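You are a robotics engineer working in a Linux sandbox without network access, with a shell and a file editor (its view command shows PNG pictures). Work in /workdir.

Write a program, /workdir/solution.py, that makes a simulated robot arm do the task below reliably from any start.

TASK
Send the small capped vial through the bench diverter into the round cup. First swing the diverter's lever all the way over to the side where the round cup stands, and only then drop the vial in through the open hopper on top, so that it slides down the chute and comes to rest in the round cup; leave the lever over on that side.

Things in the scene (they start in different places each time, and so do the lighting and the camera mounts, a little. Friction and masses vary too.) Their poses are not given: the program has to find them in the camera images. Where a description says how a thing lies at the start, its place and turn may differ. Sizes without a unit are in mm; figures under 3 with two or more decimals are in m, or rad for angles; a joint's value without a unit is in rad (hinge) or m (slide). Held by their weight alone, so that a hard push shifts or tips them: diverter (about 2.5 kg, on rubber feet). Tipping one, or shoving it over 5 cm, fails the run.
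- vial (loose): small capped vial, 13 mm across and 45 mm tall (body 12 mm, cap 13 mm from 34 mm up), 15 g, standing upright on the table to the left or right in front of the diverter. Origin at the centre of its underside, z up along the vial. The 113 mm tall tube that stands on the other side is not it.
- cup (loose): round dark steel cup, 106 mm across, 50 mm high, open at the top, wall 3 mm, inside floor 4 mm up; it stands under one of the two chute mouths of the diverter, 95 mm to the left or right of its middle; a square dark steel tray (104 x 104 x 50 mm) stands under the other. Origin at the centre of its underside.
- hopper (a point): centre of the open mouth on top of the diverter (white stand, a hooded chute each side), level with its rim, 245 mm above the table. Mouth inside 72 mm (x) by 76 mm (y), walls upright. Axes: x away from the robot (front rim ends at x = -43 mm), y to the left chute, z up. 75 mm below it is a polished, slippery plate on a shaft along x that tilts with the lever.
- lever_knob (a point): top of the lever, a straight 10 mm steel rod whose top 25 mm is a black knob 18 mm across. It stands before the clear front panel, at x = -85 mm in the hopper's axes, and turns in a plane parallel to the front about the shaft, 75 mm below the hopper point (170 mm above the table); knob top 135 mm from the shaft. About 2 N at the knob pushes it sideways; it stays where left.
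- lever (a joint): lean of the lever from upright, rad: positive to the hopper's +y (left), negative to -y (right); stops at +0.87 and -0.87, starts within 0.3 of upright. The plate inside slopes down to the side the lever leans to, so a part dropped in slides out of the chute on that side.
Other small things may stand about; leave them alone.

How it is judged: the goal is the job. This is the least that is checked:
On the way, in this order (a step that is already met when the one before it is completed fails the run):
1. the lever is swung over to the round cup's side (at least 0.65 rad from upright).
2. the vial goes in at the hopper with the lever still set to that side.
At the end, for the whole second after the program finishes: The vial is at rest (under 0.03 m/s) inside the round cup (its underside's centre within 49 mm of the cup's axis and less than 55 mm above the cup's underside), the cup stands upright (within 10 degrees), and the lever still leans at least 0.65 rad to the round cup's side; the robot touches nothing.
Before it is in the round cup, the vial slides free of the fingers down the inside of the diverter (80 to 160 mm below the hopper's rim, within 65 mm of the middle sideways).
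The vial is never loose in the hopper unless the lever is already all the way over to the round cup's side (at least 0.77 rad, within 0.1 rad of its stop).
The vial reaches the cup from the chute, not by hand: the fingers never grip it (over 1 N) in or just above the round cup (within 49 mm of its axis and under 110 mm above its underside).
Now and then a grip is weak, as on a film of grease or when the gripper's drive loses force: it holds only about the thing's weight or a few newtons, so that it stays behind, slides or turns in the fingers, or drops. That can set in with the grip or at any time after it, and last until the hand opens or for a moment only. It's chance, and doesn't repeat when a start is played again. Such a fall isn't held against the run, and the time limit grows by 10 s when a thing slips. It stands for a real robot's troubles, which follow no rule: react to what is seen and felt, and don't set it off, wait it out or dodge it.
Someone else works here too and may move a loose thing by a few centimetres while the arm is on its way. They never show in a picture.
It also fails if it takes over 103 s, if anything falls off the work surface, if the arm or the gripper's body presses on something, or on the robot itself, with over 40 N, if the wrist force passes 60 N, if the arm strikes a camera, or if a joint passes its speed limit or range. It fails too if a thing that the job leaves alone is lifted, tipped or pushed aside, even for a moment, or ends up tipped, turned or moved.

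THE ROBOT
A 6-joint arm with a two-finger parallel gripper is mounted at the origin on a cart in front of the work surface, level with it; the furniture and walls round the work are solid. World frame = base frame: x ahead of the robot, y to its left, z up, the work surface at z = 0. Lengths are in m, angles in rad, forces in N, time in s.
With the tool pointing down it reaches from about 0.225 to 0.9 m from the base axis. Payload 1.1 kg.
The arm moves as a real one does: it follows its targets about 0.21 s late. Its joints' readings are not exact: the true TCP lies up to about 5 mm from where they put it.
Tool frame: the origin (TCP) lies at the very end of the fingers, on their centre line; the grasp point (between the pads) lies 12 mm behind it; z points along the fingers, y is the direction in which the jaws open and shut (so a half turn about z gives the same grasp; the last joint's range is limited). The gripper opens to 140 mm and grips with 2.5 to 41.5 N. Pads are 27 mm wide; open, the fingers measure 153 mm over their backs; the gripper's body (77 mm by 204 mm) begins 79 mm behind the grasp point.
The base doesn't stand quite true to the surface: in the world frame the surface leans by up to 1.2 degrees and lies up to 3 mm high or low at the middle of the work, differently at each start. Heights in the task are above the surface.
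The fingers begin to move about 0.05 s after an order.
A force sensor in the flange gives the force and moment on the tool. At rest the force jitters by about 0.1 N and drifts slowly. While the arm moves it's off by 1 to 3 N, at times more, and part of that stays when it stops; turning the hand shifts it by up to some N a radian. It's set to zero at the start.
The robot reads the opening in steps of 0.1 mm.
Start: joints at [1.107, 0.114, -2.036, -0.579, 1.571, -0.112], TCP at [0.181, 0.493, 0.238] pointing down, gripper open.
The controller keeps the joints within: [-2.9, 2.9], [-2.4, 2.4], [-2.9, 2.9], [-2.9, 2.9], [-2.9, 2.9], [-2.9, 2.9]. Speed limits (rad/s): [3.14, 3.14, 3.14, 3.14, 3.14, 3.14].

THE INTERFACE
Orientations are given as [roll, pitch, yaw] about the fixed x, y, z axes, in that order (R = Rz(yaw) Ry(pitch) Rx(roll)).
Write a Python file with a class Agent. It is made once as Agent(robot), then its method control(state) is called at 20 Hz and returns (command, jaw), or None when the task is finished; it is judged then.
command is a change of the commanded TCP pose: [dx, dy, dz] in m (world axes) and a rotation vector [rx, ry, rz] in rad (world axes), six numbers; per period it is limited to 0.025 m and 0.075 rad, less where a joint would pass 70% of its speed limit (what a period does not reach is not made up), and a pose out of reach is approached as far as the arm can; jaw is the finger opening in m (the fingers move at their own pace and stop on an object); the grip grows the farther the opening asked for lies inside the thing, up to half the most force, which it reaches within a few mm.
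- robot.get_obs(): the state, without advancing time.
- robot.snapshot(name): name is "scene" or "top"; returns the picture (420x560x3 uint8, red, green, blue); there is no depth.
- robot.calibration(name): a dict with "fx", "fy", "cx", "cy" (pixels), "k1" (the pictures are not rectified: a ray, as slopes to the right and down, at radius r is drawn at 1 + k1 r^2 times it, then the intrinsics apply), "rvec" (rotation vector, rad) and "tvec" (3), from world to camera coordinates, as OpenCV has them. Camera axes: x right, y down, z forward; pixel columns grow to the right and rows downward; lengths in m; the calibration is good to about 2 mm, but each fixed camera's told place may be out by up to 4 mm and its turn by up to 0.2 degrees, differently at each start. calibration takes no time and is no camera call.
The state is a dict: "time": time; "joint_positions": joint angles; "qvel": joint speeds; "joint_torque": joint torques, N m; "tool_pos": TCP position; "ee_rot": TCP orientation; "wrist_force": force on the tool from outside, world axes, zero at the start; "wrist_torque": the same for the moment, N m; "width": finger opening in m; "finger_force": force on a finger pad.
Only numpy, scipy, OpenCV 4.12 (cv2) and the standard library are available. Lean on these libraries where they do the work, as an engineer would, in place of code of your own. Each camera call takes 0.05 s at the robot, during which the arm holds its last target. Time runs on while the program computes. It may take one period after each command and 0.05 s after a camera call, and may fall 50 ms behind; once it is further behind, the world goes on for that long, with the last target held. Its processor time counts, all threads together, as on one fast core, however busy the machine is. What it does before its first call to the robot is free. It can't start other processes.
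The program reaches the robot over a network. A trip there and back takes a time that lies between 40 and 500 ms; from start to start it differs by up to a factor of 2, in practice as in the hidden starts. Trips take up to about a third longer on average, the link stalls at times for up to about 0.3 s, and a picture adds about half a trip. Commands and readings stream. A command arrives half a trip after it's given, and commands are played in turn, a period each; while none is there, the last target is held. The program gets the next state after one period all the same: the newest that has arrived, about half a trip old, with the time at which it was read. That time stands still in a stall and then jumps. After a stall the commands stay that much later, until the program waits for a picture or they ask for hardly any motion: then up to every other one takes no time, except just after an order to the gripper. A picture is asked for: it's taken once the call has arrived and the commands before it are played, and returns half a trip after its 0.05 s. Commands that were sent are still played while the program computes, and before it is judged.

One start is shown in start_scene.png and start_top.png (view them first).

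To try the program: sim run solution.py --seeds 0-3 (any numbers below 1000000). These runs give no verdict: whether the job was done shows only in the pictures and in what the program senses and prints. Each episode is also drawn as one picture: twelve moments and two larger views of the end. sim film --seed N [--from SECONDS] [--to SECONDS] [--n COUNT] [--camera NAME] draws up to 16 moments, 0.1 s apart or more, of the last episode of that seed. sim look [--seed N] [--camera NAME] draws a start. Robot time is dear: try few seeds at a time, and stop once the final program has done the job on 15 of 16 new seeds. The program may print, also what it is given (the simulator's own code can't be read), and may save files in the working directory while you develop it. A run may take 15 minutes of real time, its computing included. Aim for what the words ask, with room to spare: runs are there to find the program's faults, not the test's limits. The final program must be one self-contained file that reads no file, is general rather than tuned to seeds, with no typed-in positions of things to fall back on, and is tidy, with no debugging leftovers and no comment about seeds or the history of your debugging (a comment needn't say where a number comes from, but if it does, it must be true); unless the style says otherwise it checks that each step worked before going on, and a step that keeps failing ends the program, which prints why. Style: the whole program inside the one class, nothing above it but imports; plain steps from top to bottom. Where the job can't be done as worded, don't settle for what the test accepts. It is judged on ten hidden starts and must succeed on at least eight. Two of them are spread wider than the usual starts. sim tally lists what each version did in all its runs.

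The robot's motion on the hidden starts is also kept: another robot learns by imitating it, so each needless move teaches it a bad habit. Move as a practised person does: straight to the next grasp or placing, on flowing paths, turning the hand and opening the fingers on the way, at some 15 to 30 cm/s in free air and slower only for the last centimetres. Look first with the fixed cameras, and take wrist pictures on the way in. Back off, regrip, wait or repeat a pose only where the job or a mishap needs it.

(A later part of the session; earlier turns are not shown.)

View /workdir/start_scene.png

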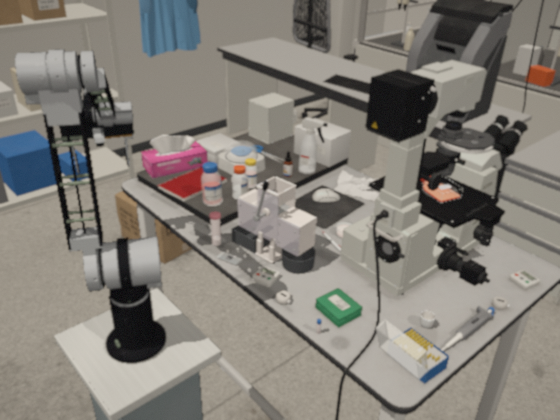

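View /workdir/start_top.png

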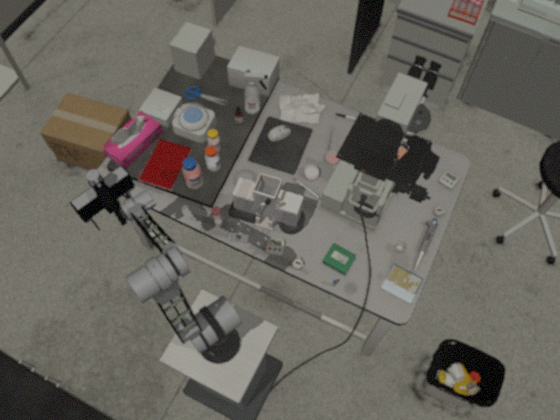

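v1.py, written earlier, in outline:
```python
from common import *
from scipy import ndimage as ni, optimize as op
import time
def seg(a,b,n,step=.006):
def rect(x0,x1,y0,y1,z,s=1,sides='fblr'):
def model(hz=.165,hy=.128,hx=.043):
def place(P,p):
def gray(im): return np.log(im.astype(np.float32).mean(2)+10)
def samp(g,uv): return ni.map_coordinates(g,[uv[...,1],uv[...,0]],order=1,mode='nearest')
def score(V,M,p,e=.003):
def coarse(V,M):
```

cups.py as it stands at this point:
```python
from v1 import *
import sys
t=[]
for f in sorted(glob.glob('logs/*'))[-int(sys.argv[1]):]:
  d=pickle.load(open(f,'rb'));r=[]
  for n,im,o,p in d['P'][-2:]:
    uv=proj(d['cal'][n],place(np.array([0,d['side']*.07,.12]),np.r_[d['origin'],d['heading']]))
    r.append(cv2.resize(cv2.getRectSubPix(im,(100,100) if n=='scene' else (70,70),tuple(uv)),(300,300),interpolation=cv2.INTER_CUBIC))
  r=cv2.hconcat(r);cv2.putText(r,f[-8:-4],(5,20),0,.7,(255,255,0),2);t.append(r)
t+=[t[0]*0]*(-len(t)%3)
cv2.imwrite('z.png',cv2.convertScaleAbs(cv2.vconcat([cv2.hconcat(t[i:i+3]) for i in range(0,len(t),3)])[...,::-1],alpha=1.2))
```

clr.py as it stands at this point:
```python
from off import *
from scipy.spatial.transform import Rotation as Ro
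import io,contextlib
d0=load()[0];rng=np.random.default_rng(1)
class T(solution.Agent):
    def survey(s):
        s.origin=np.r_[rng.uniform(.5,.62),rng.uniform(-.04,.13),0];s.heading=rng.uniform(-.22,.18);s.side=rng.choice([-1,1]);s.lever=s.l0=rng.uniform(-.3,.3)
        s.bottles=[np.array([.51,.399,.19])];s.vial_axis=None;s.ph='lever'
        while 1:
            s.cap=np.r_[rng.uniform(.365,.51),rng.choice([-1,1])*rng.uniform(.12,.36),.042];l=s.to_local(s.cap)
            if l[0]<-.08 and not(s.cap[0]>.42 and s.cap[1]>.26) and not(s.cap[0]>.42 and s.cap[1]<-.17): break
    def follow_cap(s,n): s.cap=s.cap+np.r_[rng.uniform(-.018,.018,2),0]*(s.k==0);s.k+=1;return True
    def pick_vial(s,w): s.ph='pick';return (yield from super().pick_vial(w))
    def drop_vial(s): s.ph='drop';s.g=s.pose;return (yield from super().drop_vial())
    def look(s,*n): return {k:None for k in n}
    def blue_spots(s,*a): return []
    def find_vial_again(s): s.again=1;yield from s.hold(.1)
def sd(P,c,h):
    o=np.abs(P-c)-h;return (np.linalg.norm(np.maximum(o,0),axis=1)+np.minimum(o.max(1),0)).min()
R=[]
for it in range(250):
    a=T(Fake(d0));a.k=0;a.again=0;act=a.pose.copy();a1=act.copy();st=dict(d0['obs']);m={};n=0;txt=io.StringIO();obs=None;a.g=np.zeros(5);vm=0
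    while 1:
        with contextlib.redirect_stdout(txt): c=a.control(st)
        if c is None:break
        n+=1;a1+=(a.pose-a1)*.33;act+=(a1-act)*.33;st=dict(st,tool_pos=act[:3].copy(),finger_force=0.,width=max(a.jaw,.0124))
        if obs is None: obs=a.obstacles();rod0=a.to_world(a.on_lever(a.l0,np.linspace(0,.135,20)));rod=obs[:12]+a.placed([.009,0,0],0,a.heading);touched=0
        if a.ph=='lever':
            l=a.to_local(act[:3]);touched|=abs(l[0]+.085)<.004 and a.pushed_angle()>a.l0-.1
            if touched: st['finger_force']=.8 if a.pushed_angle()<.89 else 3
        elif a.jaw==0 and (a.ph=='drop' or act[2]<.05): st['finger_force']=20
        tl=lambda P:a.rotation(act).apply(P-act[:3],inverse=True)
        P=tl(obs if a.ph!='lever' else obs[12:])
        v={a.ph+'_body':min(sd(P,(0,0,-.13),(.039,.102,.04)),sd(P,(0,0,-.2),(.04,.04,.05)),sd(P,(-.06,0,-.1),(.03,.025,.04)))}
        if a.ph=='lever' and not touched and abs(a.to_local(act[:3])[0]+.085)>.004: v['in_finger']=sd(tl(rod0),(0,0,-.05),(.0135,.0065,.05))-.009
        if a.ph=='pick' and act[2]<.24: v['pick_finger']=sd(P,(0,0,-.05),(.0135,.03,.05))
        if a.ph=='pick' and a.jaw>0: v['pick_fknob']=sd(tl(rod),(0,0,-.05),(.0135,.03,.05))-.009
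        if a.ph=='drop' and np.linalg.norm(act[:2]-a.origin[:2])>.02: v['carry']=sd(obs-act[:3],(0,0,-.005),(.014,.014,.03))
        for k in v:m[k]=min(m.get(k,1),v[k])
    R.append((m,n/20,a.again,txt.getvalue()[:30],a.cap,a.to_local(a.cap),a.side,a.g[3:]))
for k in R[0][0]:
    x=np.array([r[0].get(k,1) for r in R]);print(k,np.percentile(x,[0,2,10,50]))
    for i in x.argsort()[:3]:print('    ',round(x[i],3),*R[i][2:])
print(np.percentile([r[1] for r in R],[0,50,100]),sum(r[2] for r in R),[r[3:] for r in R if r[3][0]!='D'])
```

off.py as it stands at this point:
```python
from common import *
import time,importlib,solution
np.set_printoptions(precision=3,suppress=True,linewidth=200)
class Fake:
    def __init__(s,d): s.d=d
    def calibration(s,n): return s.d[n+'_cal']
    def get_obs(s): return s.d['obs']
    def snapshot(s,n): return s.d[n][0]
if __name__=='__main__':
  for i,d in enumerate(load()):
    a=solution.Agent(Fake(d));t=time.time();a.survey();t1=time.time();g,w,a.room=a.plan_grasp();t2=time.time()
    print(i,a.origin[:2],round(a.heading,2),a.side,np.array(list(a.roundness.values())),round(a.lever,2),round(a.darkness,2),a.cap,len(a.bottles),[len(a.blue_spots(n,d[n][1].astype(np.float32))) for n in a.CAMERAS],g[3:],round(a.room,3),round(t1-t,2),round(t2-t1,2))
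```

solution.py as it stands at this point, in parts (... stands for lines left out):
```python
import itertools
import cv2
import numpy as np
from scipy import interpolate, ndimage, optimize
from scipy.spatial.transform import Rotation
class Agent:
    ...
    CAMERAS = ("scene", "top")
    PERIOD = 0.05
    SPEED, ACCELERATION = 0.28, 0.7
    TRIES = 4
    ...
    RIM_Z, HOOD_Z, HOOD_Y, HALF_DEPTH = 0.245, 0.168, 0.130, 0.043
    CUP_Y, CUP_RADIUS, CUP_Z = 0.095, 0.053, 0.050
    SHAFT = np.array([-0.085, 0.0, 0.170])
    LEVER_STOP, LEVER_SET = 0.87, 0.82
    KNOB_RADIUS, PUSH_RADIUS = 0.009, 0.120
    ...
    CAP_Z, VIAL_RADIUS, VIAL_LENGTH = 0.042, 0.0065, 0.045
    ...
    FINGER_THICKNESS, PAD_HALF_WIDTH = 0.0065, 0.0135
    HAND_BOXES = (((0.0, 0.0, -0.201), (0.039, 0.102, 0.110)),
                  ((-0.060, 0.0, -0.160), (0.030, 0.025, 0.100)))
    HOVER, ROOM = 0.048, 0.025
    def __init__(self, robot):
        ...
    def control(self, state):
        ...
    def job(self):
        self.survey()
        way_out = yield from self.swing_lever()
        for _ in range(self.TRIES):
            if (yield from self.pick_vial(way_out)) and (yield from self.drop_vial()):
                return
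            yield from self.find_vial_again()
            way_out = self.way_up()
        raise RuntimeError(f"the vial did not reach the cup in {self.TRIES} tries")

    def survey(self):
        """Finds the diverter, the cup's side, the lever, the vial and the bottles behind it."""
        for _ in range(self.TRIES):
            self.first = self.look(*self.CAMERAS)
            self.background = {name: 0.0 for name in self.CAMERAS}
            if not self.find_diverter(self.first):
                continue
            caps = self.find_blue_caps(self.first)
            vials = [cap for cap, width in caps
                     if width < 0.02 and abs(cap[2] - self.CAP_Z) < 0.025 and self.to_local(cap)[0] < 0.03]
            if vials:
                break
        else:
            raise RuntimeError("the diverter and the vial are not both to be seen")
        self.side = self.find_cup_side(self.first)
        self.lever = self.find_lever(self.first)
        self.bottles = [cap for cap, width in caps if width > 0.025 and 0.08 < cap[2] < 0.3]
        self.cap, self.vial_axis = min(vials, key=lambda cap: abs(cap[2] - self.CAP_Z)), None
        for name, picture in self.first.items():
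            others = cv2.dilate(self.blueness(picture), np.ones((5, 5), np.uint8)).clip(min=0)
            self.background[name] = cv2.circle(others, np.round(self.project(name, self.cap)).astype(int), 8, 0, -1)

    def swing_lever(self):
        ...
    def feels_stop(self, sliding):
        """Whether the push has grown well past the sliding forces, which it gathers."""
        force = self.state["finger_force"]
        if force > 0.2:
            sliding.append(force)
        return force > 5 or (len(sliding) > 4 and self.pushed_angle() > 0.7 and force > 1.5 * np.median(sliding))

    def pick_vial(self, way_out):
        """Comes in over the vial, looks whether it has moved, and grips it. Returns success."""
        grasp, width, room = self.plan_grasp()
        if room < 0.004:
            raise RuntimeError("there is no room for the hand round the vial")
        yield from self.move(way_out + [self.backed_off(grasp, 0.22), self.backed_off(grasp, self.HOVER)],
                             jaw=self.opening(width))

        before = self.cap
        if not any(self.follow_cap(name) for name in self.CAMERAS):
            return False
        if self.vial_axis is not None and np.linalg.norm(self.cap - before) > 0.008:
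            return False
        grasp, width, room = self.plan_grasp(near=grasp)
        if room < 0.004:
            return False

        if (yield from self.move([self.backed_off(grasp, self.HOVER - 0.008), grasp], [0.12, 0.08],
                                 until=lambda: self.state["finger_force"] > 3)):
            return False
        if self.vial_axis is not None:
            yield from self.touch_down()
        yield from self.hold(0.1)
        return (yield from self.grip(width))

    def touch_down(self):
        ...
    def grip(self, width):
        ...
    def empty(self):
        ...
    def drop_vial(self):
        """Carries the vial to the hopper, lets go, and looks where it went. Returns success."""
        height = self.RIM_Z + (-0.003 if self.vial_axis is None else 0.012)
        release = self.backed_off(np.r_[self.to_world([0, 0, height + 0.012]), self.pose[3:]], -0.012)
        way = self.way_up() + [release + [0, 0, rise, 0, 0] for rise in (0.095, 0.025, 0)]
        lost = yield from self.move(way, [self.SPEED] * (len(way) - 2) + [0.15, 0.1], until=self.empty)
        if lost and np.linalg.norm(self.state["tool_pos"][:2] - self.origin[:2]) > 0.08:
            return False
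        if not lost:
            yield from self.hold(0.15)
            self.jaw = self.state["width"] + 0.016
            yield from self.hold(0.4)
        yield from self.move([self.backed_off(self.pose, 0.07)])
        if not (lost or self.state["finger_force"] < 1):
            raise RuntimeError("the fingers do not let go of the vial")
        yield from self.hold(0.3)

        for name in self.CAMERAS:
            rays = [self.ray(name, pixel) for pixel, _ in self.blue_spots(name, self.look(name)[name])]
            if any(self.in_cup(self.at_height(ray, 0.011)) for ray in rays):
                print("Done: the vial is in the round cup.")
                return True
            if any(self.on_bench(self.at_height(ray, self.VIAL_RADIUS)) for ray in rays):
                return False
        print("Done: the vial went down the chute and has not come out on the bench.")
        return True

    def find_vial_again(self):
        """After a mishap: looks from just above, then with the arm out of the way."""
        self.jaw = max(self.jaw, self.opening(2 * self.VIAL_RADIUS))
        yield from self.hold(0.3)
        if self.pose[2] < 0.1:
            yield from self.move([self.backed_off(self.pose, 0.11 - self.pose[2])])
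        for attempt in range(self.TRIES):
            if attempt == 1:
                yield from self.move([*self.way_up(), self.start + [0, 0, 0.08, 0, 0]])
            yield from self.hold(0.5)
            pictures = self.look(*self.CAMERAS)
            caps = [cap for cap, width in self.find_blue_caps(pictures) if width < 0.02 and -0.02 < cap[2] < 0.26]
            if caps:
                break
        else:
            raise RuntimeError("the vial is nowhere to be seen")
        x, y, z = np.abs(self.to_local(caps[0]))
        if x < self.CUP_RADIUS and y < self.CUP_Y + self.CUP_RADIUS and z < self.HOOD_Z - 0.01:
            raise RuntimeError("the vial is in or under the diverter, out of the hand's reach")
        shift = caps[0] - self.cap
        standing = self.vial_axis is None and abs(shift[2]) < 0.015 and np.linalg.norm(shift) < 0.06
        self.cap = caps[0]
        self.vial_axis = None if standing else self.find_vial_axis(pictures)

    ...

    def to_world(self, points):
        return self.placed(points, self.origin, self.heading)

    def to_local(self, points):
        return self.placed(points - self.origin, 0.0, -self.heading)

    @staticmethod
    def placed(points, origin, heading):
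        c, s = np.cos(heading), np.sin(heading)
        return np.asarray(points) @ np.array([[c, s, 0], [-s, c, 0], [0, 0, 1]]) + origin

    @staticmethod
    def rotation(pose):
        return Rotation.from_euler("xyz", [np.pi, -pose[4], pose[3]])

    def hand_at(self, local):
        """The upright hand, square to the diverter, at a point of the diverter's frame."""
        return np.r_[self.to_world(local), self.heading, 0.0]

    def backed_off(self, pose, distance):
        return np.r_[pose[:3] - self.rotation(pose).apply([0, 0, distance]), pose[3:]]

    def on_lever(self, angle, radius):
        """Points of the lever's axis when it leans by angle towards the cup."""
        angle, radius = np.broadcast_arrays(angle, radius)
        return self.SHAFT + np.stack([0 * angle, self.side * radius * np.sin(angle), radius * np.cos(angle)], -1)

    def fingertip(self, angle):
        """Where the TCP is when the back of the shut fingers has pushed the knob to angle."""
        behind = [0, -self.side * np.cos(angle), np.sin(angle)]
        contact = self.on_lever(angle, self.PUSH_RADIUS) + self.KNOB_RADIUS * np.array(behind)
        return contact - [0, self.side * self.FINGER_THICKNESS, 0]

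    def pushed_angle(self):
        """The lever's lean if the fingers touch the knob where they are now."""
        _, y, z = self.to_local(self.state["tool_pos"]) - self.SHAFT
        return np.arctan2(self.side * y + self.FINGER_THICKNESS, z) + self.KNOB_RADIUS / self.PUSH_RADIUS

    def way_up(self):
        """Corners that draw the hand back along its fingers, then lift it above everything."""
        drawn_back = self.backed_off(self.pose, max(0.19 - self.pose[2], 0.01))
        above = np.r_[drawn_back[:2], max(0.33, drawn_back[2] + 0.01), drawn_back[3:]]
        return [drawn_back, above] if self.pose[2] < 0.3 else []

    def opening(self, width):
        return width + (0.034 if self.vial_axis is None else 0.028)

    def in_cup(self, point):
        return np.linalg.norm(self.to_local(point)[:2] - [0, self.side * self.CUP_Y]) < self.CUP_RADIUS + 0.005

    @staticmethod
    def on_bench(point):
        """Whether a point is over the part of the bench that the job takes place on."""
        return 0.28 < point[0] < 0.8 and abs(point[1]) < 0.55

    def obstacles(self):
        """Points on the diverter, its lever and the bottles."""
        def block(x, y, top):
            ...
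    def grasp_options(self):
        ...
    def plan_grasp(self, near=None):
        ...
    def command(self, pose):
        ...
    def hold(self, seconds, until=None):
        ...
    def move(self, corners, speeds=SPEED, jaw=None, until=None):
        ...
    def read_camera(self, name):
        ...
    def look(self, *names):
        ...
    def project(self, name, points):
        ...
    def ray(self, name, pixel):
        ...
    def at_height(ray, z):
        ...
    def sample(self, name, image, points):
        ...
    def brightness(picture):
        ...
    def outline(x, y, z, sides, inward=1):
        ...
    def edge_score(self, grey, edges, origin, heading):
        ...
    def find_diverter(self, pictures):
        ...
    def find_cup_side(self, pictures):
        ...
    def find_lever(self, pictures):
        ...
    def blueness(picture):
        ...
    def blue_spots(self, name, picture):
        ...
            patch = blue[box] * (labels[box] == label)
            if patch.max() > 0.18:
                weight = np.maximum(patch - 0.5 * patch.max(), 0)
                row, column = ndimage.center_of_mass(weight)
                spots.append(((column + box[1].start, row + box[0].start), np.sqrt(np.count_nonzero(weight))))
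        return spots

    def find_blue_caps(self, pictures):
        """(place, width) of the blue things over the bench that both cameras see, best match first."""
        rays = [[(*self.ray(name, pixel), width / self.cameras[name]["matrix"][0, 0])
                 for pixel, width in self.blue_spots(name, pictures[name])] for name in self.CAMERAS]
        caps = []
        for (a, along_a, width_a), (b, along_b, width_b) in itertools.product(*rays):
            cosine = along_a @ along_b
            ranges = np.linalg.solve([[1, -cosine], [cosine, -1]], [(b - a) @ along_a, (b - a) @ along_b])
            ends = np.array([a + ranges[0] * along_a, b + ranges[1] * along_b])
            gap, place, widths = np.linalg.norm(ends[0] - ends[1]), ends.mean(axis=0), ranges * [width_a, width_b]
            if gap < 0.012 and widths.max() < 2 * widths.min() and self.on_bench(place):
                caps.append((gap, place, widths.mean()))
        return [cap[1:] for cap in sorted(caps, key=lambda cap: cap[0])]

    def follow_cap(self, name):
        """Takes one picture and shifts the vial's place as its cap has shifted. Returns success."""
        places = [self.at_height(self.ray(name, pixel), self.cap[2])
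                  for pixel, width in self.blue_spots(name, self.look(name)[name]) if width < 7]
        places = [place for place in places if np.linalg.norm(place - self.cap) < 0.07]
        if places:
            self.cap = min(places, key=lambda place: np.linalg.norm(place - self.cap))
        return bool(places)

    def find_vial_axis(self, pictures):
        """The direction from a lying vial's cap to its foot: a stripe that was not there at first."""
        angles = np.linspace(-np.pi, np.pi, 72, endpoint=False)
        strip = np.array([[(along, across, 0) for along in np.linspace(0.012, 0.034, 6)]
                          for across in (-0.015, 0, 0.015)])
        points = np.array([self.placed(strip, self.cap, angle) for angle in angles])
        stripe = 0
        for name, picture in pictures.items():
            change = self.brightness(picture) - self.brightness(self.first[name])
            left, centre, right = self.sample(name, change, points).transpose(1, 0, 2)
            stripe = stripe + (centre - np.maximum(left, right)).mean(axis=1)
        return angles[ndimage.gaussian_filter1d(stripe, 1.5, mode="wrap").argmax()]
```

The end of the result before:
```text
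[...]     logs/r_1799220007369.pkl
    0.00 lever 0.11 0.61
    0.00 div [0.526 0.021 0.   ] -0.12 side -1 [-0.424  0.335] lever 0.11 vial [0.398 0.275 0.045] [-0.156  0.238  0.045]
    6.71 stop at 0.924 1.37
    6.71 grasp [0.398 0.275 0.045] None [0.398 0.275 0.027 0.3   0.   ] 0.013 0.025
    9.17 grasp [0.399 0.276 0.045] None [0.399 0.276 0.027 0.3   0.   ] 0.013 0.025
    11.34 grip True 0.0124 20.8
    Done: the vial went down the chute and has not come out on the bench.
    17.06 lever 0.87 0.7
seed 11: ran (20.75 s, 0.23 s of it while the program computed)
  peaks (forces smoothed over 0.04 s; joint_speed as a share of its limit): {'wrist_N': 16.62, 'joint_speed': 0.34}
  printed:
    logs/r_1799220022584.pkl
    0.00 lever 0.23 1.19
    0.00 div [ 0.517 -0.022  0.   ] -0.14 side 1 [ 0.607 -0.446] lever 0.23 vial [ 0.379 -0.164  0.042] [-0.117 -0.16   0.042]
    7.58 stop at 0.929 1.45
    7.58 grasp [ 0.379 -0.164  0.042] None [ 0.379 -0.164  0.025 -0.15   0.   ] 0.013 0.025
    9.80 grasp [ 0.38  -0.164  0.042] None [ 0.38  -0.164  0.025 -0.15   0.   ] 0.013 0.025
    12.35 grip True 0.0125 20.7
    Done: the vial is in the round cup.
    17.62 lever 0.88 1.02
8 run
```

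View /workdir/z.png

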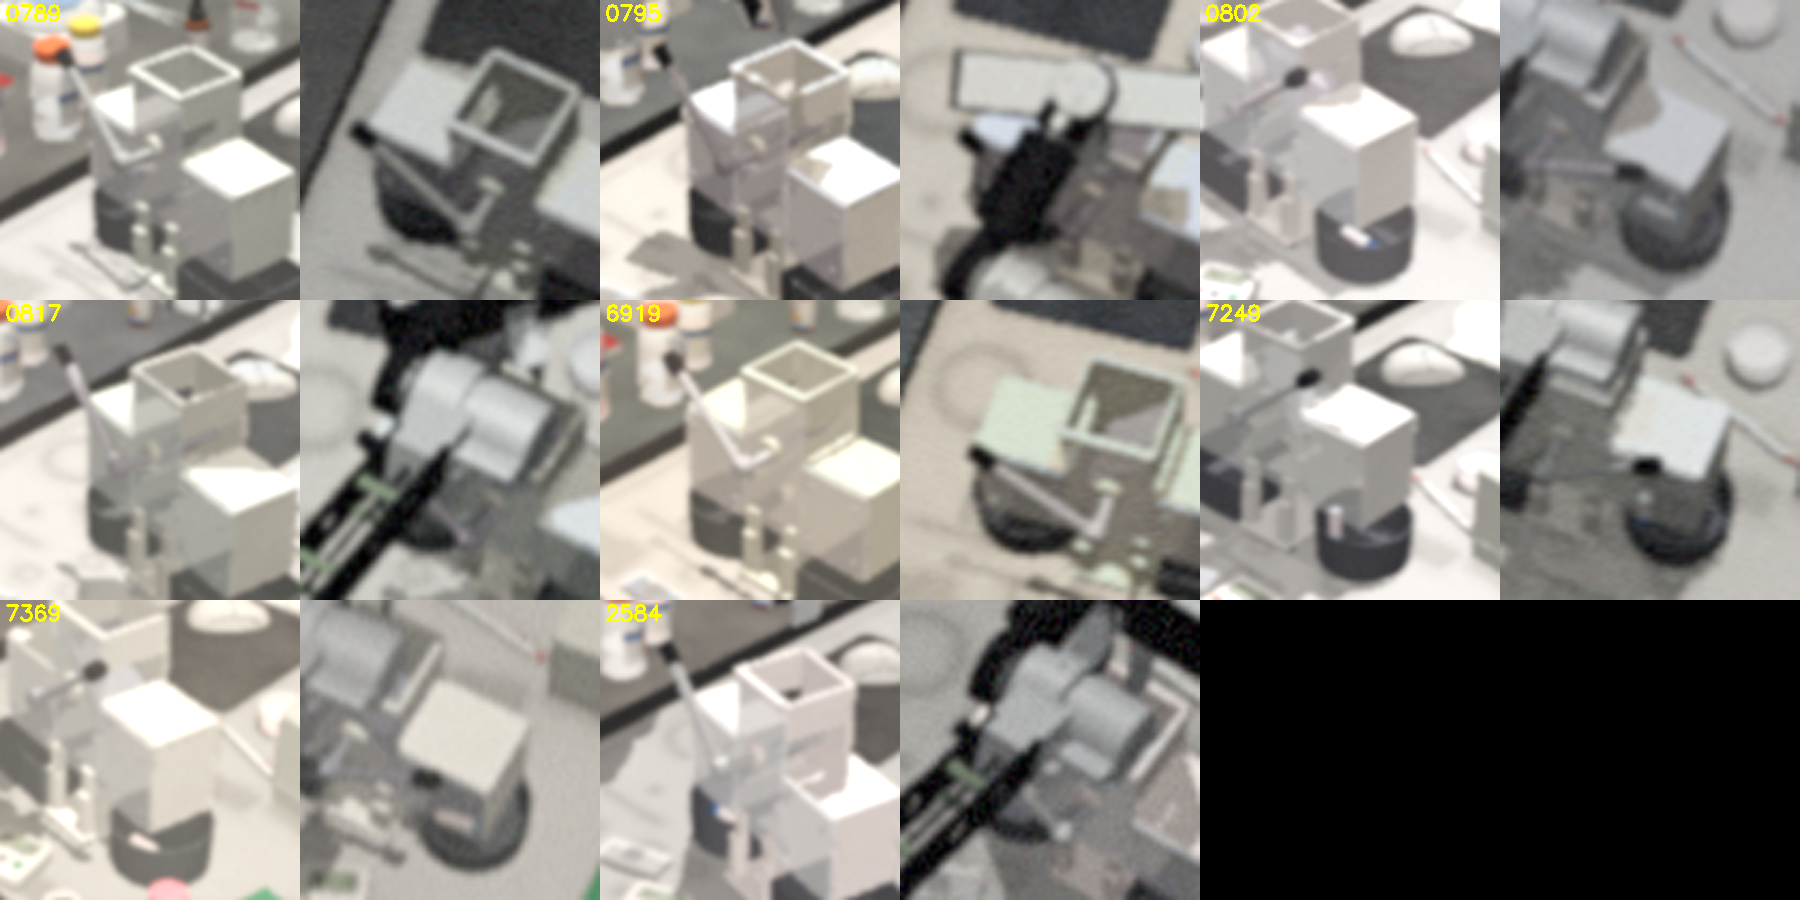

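```bash
cd /workdir; python3 - <<'E'
from off import *
from v1 import place
t=[]
for f in sorted(glob.glob('logs/*'))[-12:]:
  d=pickle.load(open(f,'rb'));r=[]
  H=[x for x in d['P'] if .06<x[3][2]<.095][:2]
  for n,im,o,p in H:
    uv=proj(d['cal'][n],np.r_[p[:2],.05]);b=solution.Agent.blueness(im.astype(np.float32))
    c=cv2.resize(cv2.getRectSubPix(im,(50,50),tuple(uv)),(300,300),interpolation=cv2.INTER_CUBIC)
    cv2.putText(c,f[-8:-4]+' %.2f'%cv2.getRectSubPix(b.astype(np.float32),(24,24),tuple(uv)).max(),(5,20),0,.7,(255,255,0),2);t.append(c)
  F=np.array([s['finger_force'] if s['time']<9.5 else 0 for s,p,j in d['L']]);i=F.argmax();W=np.array([s['wrist_force'] for s,p,j in d['L']])
  print(f,F.max().round(1),W[i]-W[max(0,i-25)],np.linalg.norm(W,axis=1).max().round(1),d['L'][np.linalg.norm(W,axis=1).argmax()][0]['time'],d['L'][i][0]['time'])
t+=[t[0]*0]*(-len(t)%6)
cv2.imwrite('z.png',cv2.vconcat([cv2.hconcat(t[i:i+6]) for i in range(0,len(t),6)])[...,::-1])
E
```

View /workdir/z.png

```text
logs/r_1799219646319.pkl 0.9 [-0.063  0.803  3.064] 6.4 13.6 4.7333
logs/r_1799219646331.pkl 3.9 [-4.402 -0.975  7.275] 10.3 9.4833 9.3833
logs/r_1799219646344.pkl 1.4 [0.516 0.746 0.622] 12.8 9.6083 8.9083
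logs/r_1799219646354.pkl 0.9 [0.843 1.868 3.818] 8.5 13.475 4.6
logs/r_1799219990789.pkl 4.5 [-5.376  2.508 12.936] 13.9 6.9583 6.9583
logs/r_1799219990795.pkl 5.1 [-6.801  1.297 12.031] 14.1 7.525 7.4583
logs/r_1799219990802.pkl 6.2 [-9.035 -1.428 14.47 ] 18.7 7.6917 7.6417
logs/r_1799219990817.pkl 5.0 [-6.789  3.786 12.148] 15.3 7.8083 7.8083
logs/r_1799220006919.pkl 4.6 [-7.084  0.937 11.633] 16.4 7.0917 7.0667
logs/r_1799220007249.pkl 5.4 [-7.385 -0.038 12.142] 17.9 8.25 8.25
logs/r_1799220007369.pkl 5.5 [-7.824 -0.522 12.584] 15.6 7.2917 7.2917
logs/r_1799220022584.pkl 5.7 [-7.49   0.626 13.632] 18.5 8.275 8.275
```

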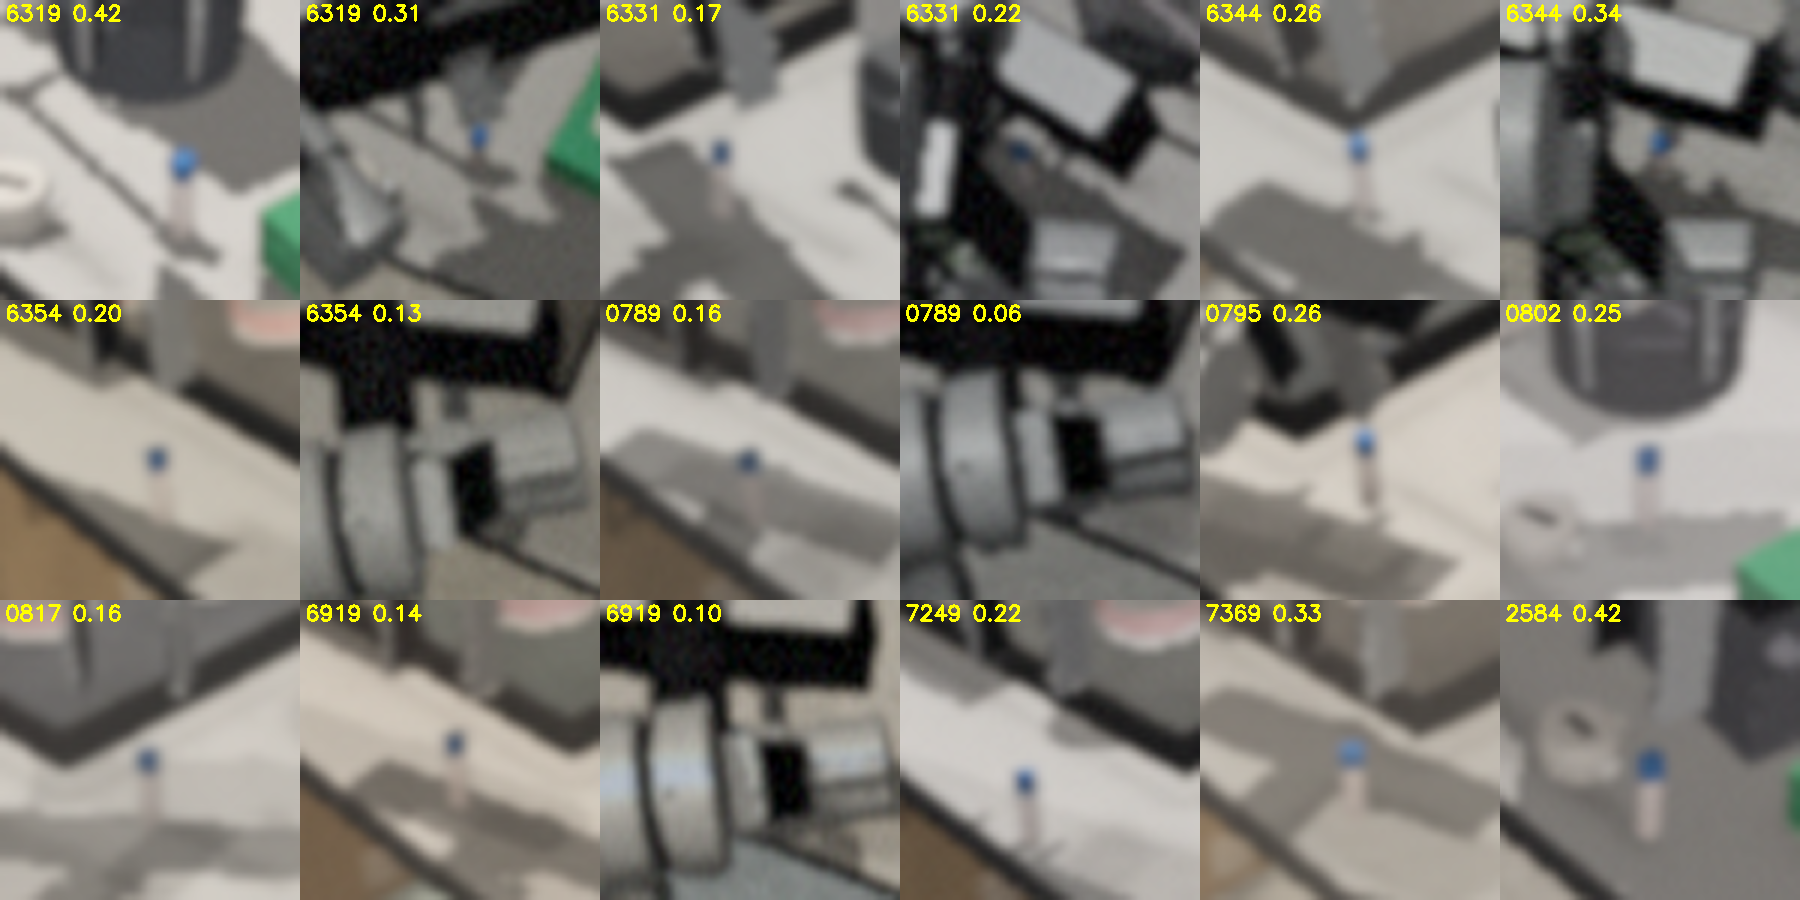

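```bash
cd /workdir; python3 - <<'E'
from off import *
from v1 import place
from scipy import ndimage as ni
A=solution.Agent
def spotmap(im):
    b=A.blueness(im.astype(np.float32)).astype(np.float32)
    u=np.clip(b*200+100,0,255).astype(np.uint8);m=(cv2.medianBlur(u,11).astype(np.float32)-99.5)/200
    return b,b-np.maximum(m,0)
for f in sorted(glob.glob('logs/*'))[-12:]:
  d=pickle.load(open(f,'rb'))
  dd={n+'_cal':d['cal'][n] for n in A.CAMERAS};dd.update(obs=d['L'][0][0],scene=[d['P'][0][1]],top=[d['P'][1][1]])
  a=A(Fake(dd));a.survey();out=[]
  for k,(n,im,o,p) in enumerate(d['P'][:8]):
    b,s=spotmap(im)
    if k>1: s=s-a.background[n]
    pk=np.argwhere((s==ni.maximum_filter(s,7))&(s>.05));r=[]
    for y,x in pk:
        P=a.at_height(a.ray(n,(x,y)),.04)
        if .3<P[0]<.6 and -.45<P[1]<.4:r.append((round(float(s[y,x]),2),np.linalg.norm(P-a.cap)<.04))
    out.append('%s %.2f/%.2f'%(n[0],max([v for v,t in r if t],default=0),max([v for v,t in r if not t],default=0)))
  sc=[x for x in d['P'] if x[0]=='scene'][-1][1];o0=a.origin.copy();h0=a.heading
  ok=a.find_diverter({'scene':sc.astype(np.float32)})
  print(f[-8:-4],' | '.join(out),ok,((a.origin-o0)*1000).round(1)[:2],round(a.heading-h0,3))
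E
```

```text
6319 s 0.38/0.07 | t 0.36/0.07 | s 0.38/0.00 | t 0.36/0.09 | s 0.42/0.00 | t 0.33/0.12 | s 0.42/0.00 | s 0.00/0.00 True [-0.1 -0.2] -0.005
6331 s 0.27/0.06 | t 0.34/0.10 | s 0.28/0.00 | t 0.32/0.12 | s 0.19/0.00 | t 0.22/0.10 | s 0.00/0.00 | s 0.00/0.23 True [-0.1 -0.9] 0.015
6344 s 0.25/0.00 | t 0.30/0.10 | s 0.25/0.00 | t 0.29/0.10 | s 0.26/0.00 | t 0.36/0.10 | s 0.15/0.00 | s 0.00/0.21 True [0.3 0.7] -0.011
6354 s 0.30/0.06 | t 0.31/0.10 | s 0.28/0.00 | t 0.30/0.09 | s 0.22/0.00 | t 0.08/0.10 | s 0.22/0.00 | s 0.00/0.16 True [-0.1 -0.9] 0.024
0789 s 0.24/0.00 | t 0.32/0.11 | s 0.16/0.00 | t 0.06/0.10 | s 0.18/0.00 | t 0.05/0.07 | s 0.25/0.00 | t 0.32/0.00 True [ 0.4 -0.4] -0.012
0795 s 0.27/0.06 | t 0.30/0.07 | s 0.28/0.00 | s 0.00/0.00 | t 0.00/0.11 | s 0.00/0.00 | t 0.00/0.11 True [ 0.5 -0. ] -0.012
0802 s 0.32/0.08 | t 0.28/0.00 | s 0.26/0.00 | s 0.00/0.15 | s 0.00/0.15 | t 0.00/0.00 True [-0.5  0.7] 0.023
0817 s 0.26/0.06 | t 0.30/0.07 | s 0.18/0.00 | s 0.00/0.00 | t 0.00/0.10 | s 0.00/0.00 | t 0.00/0.11 True [ 0.7 -0.3] 0.004
6919 s 0.24/0.06 | t 0.25/0.09 | s 0.15/0.00 | t 0.10/0.07 | s 0.15/0.00 | t 0.08/0.10 | s 0.25/0.00 | t 0.25/0.00 True [-0. -0.] 0.016
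7249 s 0.28/0.06 | t 0.31/0.08 | s 0.22/0.00 | s 0.00/0.00 | t 0.00/0.09 | s 0.00/0.00 | t 0.00/0.08 True [-0.5 -0.2] 0.013
7369 s 0.25/0.07 | t 0.31/0.00 | s 0.34/0.00 | s 0.00/0.00 | t 0.00/0.00 | s 0.00/0.00 | t 0.00/0.00 True [-0.1 -0. ] 0.032
2584 s 0.42/0.09 | t 0.32/0.11 | s 0.42/0.00 | s 0.00/0.15 | s 0.00/0.14 | t 0.00/0.13 True [0.  0.1] 0.001
```

```bash
cd /workdir; python3 - <<'E'
s=open('solution.py').read()
a=s.index('    @staticmethod\n    def blueness');b=s.index('    def find_blue_caps')
s=s[:a]+'''    @staticmethod
    def blueness(picture):
        """How much bluer each pixel is than both grey and its surroundings."""
        picture = cv2.GaussianBlur(picture, (0, 0), 0.8)
        middle = picture[130:330:4, 180:380:4].reshape(-1, 3) + 1
        red, green, blue = cv2.split(picture / np.median(middle / middle.mean(axis=1, keepdims=True), axis=0))
        blue = (blue - (red + green) / 2) / ((red + green + blue) / 3 + 30)
        return blue - cv2.medianBlur(np.clip(200 * blue, 0, 255).astype(np.uint8), 25) / 200

    def blue_spots(self, name, picture):
        """(ray, angular width) of each blue patch over the bench but the background's, bluest first."""
        blue = self.blueness(picture) - self.background[name]
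        peaks = np.argwhere((blue == cv2.dilate(blue, np.ones((7, 7), np.uint8))) & (blue > self.FAINTEST[name]))
        spots = []
        for row, column in sorted(peaks, key=lambda peak: -blue[tuple(peak)]):
            if not self.on_bench(self.at_height(self.ray(name, (column, row)), 0.1), margin=0.15):
                continue
            top, left = max(row - 14, 0), max(column - 14, 0)
            excess = blue[top:row + 15, left:column + 15] / blue[row, column] - 0.55
            labels, _ = ndimage.label(excess > 0)
            weight = excess * (labels == labels[row - top, column - left])
            if weight.max() <= excess[row - top, column - left]:
                down, across = ndimage.center_of_mass(weight)
                width = np.sqrt(np.count_nonzero(weight)) / self.cameras[name]["matrix"][0, 0]
                spots.append((self.ray(name, (left + across, top + down)), width))
        return spots

'''+s[b:]
a=s.index('    def find_blue_caps');b=s.index('            cosine =')
s=s[:a]+'''    def find_blue_caps(self, pictures):
        """(place, width) of the blue things over the bench that both cameras see, bluest first."""
        caps = []
        spots = [self.blue_spots(name, pictures[name]) for name in self.CAMERAS]
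        for ((a, along_a), width_a), ((b, along_b), width_b) in itertools.product(*spots):
'''+s[b:]
s=s.replace('''                caps.append((gap, place, widths.mean()))
        return [cap[1:] for cap in sorted(caps, key=lambda cap: cap[0])]''','''                caps.append((place, widths.mean()))
        return caps''')
a=s.index('        places = [self.at_height');b=s.index('    def find_vial_axis')
s=s[:a]+'''        for ray, width in self.blue_spots(name, self.look(name)[name]):
            place = self.at_height(ray, self.cap[2])
            if np.linalg.norm(place - self.cap) < 0.07 and width * np.linalg.norm(place - ray[0]) < 0.02:
                self.cap = place
                return True
        return False

'''+s[b:]
s=s.replace('''    def on_bench(point):''','''    def on_bench(point, margin=0.0):''').replace("return 0.28 < point[0] < 0.8 and abs(point[1]) < 0.55","return 0.28 - margin < point[0] < 0.8 + margin and abs(point[1]) < 0.55 + margin")
s=s.replace('''    PERIOD =''','''    FAINTEST = {"scene": 0.10, "top": 0.15}  # blueness that stands out from each camera's noise
    PERIOD =''')
s=s.replace("min(vials, key=lambda cap: abs(cap[2] - self.CAP_Z))","vials[0]")
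s=s.replace('''        for _ in range(self.TRIES):
            if (yield from self.pick_vial(way_out)) and''','''        for attempt in range(self.TRIES):
            if (yield from self.pick_vial(way_out, just_seen=attempt > 0)) and''')
s=s.replace("def pick_vial(self, way_out):","def pick_vial(self, way_out, just_seen):").replace("if not any(self.follow_cap(name) for name in self.CAMERAS):","if not (any(self.follow_cap(name) for name in self.CAMERAS) or just_seen):")
a=s.index("        for name in self.CAMERAS:\n            rays");b=s.index('    def find_vial_again')
s=s[:a]+'''        rays = [ray for ray, _ in self.blue_spots("scene", self.look("scene")["scene"])]
        if any(self.in_cup(self.at_height(ray, z)) for ray in rays for z in (0.01, 0.03, self.CUP_Z)):
            print("Done: the vial is in the round cup.")
            return True
        if lost or any(np.linalg.norm(self.at_height(ray, 0) - self.origin) < 0.3 for ray in rays):
            return False
        print("Done: the vial was let go in the hopper and is not on the bench; the cup's wall may hide it.")
        return True

'''+s[b:]
open('solution.py','w').write(s)
c=open('clr.py').read().replace("def pick_vial(s,w): s.ph='pick';return (yield from super().pick_vial(w))","def pick_vial(s,w,**k): s.ph='pick';return (yield from super().pick_vial(w,**k))");open('clr.py','w').write(c)
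E
sed -i 's/len(a.bottles)/np.array(a.bottles).ravel()/' off.py; python3 off.py | cut -d']' -f3-; cat solution.py tail.py > dev.py; sim run dev.py --seeds 7-8 | grep -v drawn
```

```text
 0.23 1.28 [0.377 0.335 0.045] [0.512 0.401 0.186 0.742 0.536 0.128] [1, 1] [0.3 0. ] 0.025 0.23 0.01
 -0.08 1.03 [0.432 0.247 0.047] [0.514 0.398 0.195 0.752 0.532 0.137] [1, 1] [0.15 0.  ] 0.02 0.22 0.01
 0.26 1.26 [ 0.416 -0.144  0.038] [0.512 0.401 0.19  0.748 0.531 0.14 ] [1, 1] [0.6 0. ] 0.025 0.21 0.01
 -0.31 1.19 [0.469 0.192 0.04 ] [0.504 0.395 0.184] [1, 1] [-0.15  0.2 ] 0.025 0.22 0.01
 -0.11 0.95 [0.469 0.239 0.044] [0.506 0.398 0.189 0.738 0.53  0.131] [1, 1] [0.75 0.  ] 0.025 0.21 0.01
 0.21 1.19 [0.456 0.231 0.047] [0.508 0.393 0.191 0.741 0.528 0.141] [1, 1] [0.3 0.5] 0.025 0.22 0.01
 0.24 0.65 [ 0.462 -0.122  0.044] [0.515 0.401 0.188 0.746 0.534 0.133] [1, 1] [0.9 0. ] 0.025 0.23 0.01
 0.05 0.99 [0.378 0.328 0.046] [0.51  0.399 0.194 0.75  0.541 0.136] [1, 1] [0.3 0. ] 0.025 0.23 0.01
 0.04 0.91 [0.383 0.3   0.044] [0.511 0.397 0.188 0.745 0.533 0.131] [1, 1] [0.3 0. ] 0.025 0.23 0.01
 -0.23 1.24 [0.387 0.328 0.044] [0.514 0.401 0.187 0.749 0.536 0.126] [1, 1] [0.3 0. ] 0.025 0.22 0.01
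 0.11 0.62 [0.399 0.275 0.045] [0.516 0.403 0.19 ] [1, 1] [0.3 0. ] 0.025 0.23 0.01
 0.23 1.15 [ 0.379 -0.164  0.042] [0.5   0.397 0.179 0.728 0.524 0.129] [1, 1] [-0.15  0.  ] 0.025 0.23 0.01
 0.27 0.97 [ 0.369 -0.336  0.043] [0.515 0.399 0.187] [1, 1] [-0.3  0. ] 0.025 0.23 0.01
 0.04 1.21 [0.4   0.329 0.036] [0.511 0.402 0.181 0.749 0.537 0.125] [1, 1] [0.3 0. ] 0.025 0.23 0.01
 -0.22 0.89 [ 0.448 -0.142  0.041] [0.504 0.405 0.186] [1, 1] [0.3 0. ] 0.025 0.22 0.01
 -0.17 0.84 [ 0.378 -0.184  0.039] [0.508 0.395 0.192 0.739 0.527 0.144] [1, 1] [-0.3  0. ] 0.025 0.22 0.01
 -0.11 1.04 [ 0.373 -0.313  0.035] [0.509 0.401 0.189] [1, 1] [-0.3  0. ] 0.025 0.22 0.01
 -0.04 1.0 [ 0.385 -0.26   0.034] [0.51  0.401 0.188] [1, 1] [-0.3  0. ] 0.025 0.22 0.01
 0.1 1.24 [0.504 0.225 0.043] [0.512 0.4   0.185 0.745 0.533 0.129] [1, 1] [-0.15  0.3 ] 0.017 0.22 0.01
 -0.1 0.99 [0.382 0.288 0.044] [0.504 0.399 0.187] [1, 1] [0.3 0. ] 0.025 0.22 0.01
 -0.28 1.32 [0.411 0.172 0.037] [0.508 0.399 0.178 0.744 0.536 0.126] [1, 1] [0.15 0.  ] 0.025 0.22 0.01
 -0.05 0.87 [ 0.402 -0.304  0.043] [0.521 0.412 0.184 0.754 0.548 0.124] [1, 1] [-0.3  0. ] 0.025 0.22 0.01
 0.16 0.97 [0.41  0.238 0.047] [0.507 0.393 0.187 0.742 0.529 0.127] [1, 1] [0.3 0. ] 0.025 0.21 0.01
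 0.07 0.94 [0.389 0.232 0.038] [0.512 0.403 0.183 0.747 0.529 0.13 ] [1, 1] [-0.15  0.  ] 0.025 0.21 0.01
seed 7: ran (18.88 s, 0.23 s of it while the program computed)
  peaks (forces smoothed over 0.04 s; joint_speed as a share of its limit): {'wrist_N': 12.79, 'joint_speed': 0.28}
  printed:
    logs/r_1799220161857.pkl
    0.00 lever 0.05 0.95
    0.00 div [0.577 0.096 0.   ] -0.09 side 1 [ 0.281 -0.256] lever 0.05 vial [0.378 0.329 0.046] [-0.219  0.214  0.046]
    6.33 stop at 0.827 1.93
    6.33 grasp [0.378 0.329 0.046] None [0.378 0.329 0.027 0.3   0.   ] 0.013 0.025
    8.26 grasp [0.376 0.325 0.046] None [0.376 0.325 0.027 0.3   0.   ] 0.013 0.025
    10.43 grip True 0.0124 20.7
    Done: the vial was let go in the hopper and is not on the bench; the cup's wall may hide it.
    15.97 lever 0.85 0.96
seed 8: ran (18.43 s, 0.23 s of it while the program computed)
  peaks (forces smoothed over 0.04 s; joint_speed as a share of its limit): {'wrist_N': 13.51, 'joint_speed': 0.28}; upsets: ['vial was moved 16 mm at 8.6 s']
  printed:
    logs/r_1799220161854.pkl
    0.00 lever 0.04 0.95
    0.00 div [0.544 0.047 0.   ] 0.07 side 1 [ 0.124 -0.325] lever 0.04 vial [0.383 0.3   0.044] [-0.142  0.264  0.044]
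    6.55 stop at 0.869 1.29
    6.55 grasp [0.383 0.3   0.044] None [0.383 0.3   0.026 0.3   0.   ] 0.013 0.025
    8.53 grasp [0.391 0.311 0.044] None [0.391 0.311 0.026 0.3   0.   ] 0.013 0.025
    10.60 grip True 0.0124 20.8
    Done: the vial is in the round cup.
    15.99 lever 0.86 0.94
2 run
```

```bash
cd /workdir; cat > t2.py <<'E'
    fired=0
    def drop_vial(s):
        g=super().drop_vial()
        if s.fired: return (yield from g)
        s.fired=1;H=HEIGHTS[int(s.origin[0]*1e5)%len(HEIGHTS)];k=0;s.note('will drop at',H)
        while True:
            try: c,j=next(g)
            except StopIteration as e: return e.value
            if s.pose[2]>H and k<4: k+=1;j=.02
            yield c,j
    def find_vial_axis(s,p):
        s.marks=getattr(s,'marks',[]);a=super().find_vial_axis(p)
        t=[]
        for n in p:
            uv=s.project(n,s.cap);e=s.project(n,s.cap+s.placed([.05,0,0],0,a))-uv
            c=cv2.resize(cv2.getRectSubPix(p[n].astype(np.uint8),(50,50),tuple(uv)),(300,300),interpolation=cv2.INTER_CUBIC);cv2.circle(c,(int(150+6*e[0]),int(150+6*e[1])),4,(255,0,0),-1);t.append(c)
        cv2.imwrite('ax/%s_%d.png'%(s.name[-12:-4],len(s.P)),cv2.hconcat(t)[...,::-1]);return a
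E
mkdir -p ax; cat > axs.py <<'E'
import cv2,glob
t=[]
for f in sorted(glob.glob('ax/*'))[-12:]:
    a=cv2.imread(f);cv2.putText(a,f[7:-4],(5,20),0,.7,(0,255,255),2);t.append(a)
t+=[t[0]*0]*(-len(t)%3)
cv2.imwrite('z1.png',cv2.vconcat([cv2.hconcat(t[i:i+3]) for i in range(0,len(t),3)]))
E
(cat solution.py tail.py t2.py; echo "HEIGHTS=[0,.035,.06,.1,.16]") > dev.py; sim run dev.py --seeds 12-17 | grep -v drawn; python3 cups.py 6; python3 axs.py
```

View /workdir/z1.png

```text
seed 12: ran (29.03 s, 0.23 s of it while the program computed)
  peaks (forces smoothed over 0.04 s; joint_speed as a share of its limit): {'wrist_N': 20.11, 'joint_speed': 0.27}
  printed:
    logs/r_1799220200193.pkl
    0.00 lever 0.05 1.19
    0.00 div [0.573 0.08  0.   ] -0.09 side -1 [-0.138  0.304] lever 0.05 vial [0.4   0.329 0.037] [-0.196  0.232  0.037]
    7.12 stop at 0.897 1.78
    7.12 grasp [0.4   0.329 0.037] None [0.4   0.329 0.022 0.3   0.   ] 0.013 0.025
    9.52 grasp [0.398 0.326 0.037] None [0.398 0.326 0.022 0.3   0.   ] 0.013 0.025
    12.08 grip True 0.0124 20.8
    12.08 will drop at 0.035
    13.36 again [0.399 0.325 0.267 0.3   0.   ]
    14.16 found [0.399 0.329 0.035] None
    14.16 grasp [0.399 0.329 0.035] None [0.399 0.329 0.021 0.3   0.   ] 0.013 0.025
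    17.59 grasp [0.399 0.328 0.035] None [0.399 0.328 0.021 0.3   0.   ] 0.013 0.025
    20.18 grip True 0.0124 20.7
    Done: the vial was let go in the hopper and is not on the bench; the cup's wall may hide it.
    25.88 lever 0.86 0.42
seed 13: ran (19.38 s, 0.23 s of it while the program computed)
  peaks (forces smoothed over 0.04 s; joint_speed as a share of its limit): {'wrist_N': 11.61, 'joint_speed': 0.27}; upsets: ['vial was moved 32 mm at 8.5 s']
  printed:
    logs/r_1799220200054.pkl
    0.00 lever 0.26 0.95
    0.00 div [ 0.537 -0.013  0.   ] -0.08 side 1 [ 0.262 -0.4  ] lever 0.26 vial [ 0.369 -0.336  0.043] [-0.139 -0.336  0.043]
    6.16 stop at 0.858 1.07
    6.16 grasp [ 0.369 -0.336  0.043] None [ 0.369 -0.336  0.025 -0.3    0.   ] 0.013 0.025
    8.89 grasp [ 0.375 -0.367  0.043] None [ 0.375 -0.367  0.025 -0.3    0.   ] 0.013 0.025
    11.12 grip True 0.0124 20.8
    11.12 will drop at 0
    Done: the vial was let go in the hopper and is not on the bench; the cup's wall may hide it.
    16.74 lever 0.87 1.02
seed 14: ran (25.16 s, 0.23 s of it while the program computed)
  peaks (forces smoothed over 0.04 s; joint_speed as a share of its limit): {'wrist_N': 11.74, 'joint_speed': 0.3}
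  printed:
    logs/r_1799220200060.pkl
    0.00 lever -0.22 0.91
    0.00 div [0.525 0.063 0.   ] 0.1 side 1 [ 0.496 -0.385] lever -0.22 vial [ 0.448 -0.142  0.041] [-0.097 -0.196  0.041]
    6.56 stop at 0.852 1.39
    6.56 grasp [ 0.448 -0.142  0.041] None [ 0.448 -0.142  0.025  0.3    0.   ] 0.013 0.025
    8.84 grasp [ 0.45  -0.14   0.041] None [ 0.45  -0.14   0.025  0.3    0.   ] 0.013 0.025
    10.89 grip True 0.013 20.1
    10.89 will drop at 0.035
    11.86 again [ 0.45  -0.14   0.231  0.3    0.   ]
    12.66 found [ 0.445 -0.134  0.042] None
    12.66 grasp [ 0.445 -0.134  0.042] None [ 0.445 -0.134  0.025  0.3    0.   ] 0.013 0.025
    15.63 grasp [ 0.446 -0.133  0.042] None [ 0.446 -0.133  0.025  0.3    0.   ] 0.013 0.025
    17.61 grip True 0.0131 19.9
    Done: the vial was let go in the hopper and is not on the bench; the cup's wall may hide it.
    22.61 lever 0.87 0.71
seed 15: ran (18.95 s, 0.23 s of it while the program computed)
  peaks (forces smoothed over 0.04 s; joint_speed as a share of its limit): {'wrist_N': 11.71, 'joint_speed': 0.34}
  printed:
    logs/r_1799220200063.pkl
    0.00 lever -0.17 0.83
    0.00 div [0.564 0.006 0.   ] -0.15 side 1 [ 0.056 -0.353] lever -0.17 vial [ 0.378 -0.184  0.039] [-0.156 -0.215  0.039]
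    6.86 stop at 0.877 1.6
    6.86 grasp [ 0.378 -0.184  0.039] None [ 0.378 -0.184  0.024 -0.3    0.   ] 0.013 0.025
    9.18 grasp [ 0.378 -0.185  0.039] None [ 0.378 -0.185  0.024 -0.3    0.   ] 0.013 0.025
    11.29 grip True 0.0124 20.8
    11.29 will drop at 0
    Done: the vial was let go in the hopper and is not on the bench; the cup's wall may hide it.
    16.52 lever 0.86 0.93
seed 16: ran (26.17 s, 0.23 s of it while the program computed)
  peaks (forces smoothed over 0.04 s; joint_speed as a share of its limit): {'wrist_N': 10.65, 'joint_speed': 0.49}; upsets: ['vial was moved 20 mm at 5.8 s']
  printed:
    logs/r_1799220212982.pkl
    0.00 lever 0.1 1.19
    0.00 div [0.598 0.098 0.   ] -0.05 side 1 [ 0.152 -0.266] lever 0.1 vial [0.504 0.225 0.043] [-0.099  0.122  0.043]
    6.52 stop at 0.875 2.02
    6.52 grasp [0.504 0.225 0.043] None [ 0.508  0.224  0.026 -0.15   0.3  ] 0.013 0.017
    8.31 grasp [0.524 0.22  0.043] None [ 0.529  0.22   0.027 -0.15   0.4  ] 0.013 0.013
    10.77 grip True 0.0124 20.7
    10.77 will drop at 0.06
    11.96 again [ 0.466  0.229  0.266 -0.15   0.4  ]
    12.72 found [0.516 0.219 0.043] None
    12.72 grasp [0.516 0.219 0.043] None [ 0.522  0.219  0.028 -0.     0.6  ] 0.013 0.021
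    15.71 grasp [0.516 0.219 0.043] None [ 0.523  0.219  0.028 -0.     0.6  ] 0.013 0.02
    18.21 grip True 0.0125 20.7
    Done: the vial was let go in the hopper and is not on the bench; the cup's wall may hide it.
    23.43 lever 0.88 1.21
seed 17: ran (26.32 s, 0.23 s of it while the program computed)
  peaks (forces smoothed over 0.04 s; joint_speed as a share of its limit): {'wrist_N': 11.6, 'joint_speed': 0.29}
  printed:
    logs/r_1799220214474.pkl
    0.00 lever -0.11 1.04
    0.00 div [0.519 0.073 0.   ] -0.06 side 1 [ 0.249 -0.475] lever -0.11 vial [ 0.373 -0.313  0.035] [-0.124 -0.393  0.035]
    6.20 stop at 0.827 1.43
    6.20 grasp [ 0.373 -0.313  0.035] None [ 0.373 -0.313  0.021 -0.3    0.   ] 0.013 0.025
    9.15 grasp [ 0.374 -0.313  0.035] None [ 0.374 -0.313  0.021 -0.3    0.   ] 0.013 0.025
    11.22 grip True 0.0124 20.7
    11.22 will drop at 0.06
    12.28 again [ 0.374 -0.313  0.254 -0.3    0.   ]
    13.06 found [ 0.371 -0.312  0.035] None
    13.06 grasp [ 0.371 -0.312  0.035] None [ 0.371 -0.312  0.021 -0.3    0.   ] 0.013 0.025
    16.01 grasp [ 0.372 -0.312  0.035] None [ 0.372 -0.312  0.021 -0.3    0.   ] 0.013 0.025
    18.02 grip True 0.0124 20.7
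    Done: the vial is in the round cup.
    23.78 lever 0.88 1.02
6 run
Traceback (most recent call last):
  File "/workdir/axs.py", line 5, in <module>
    t+=[t[0]*0]*(-len(t)%3)
        ~^^^
IndexError: list index out of range
```

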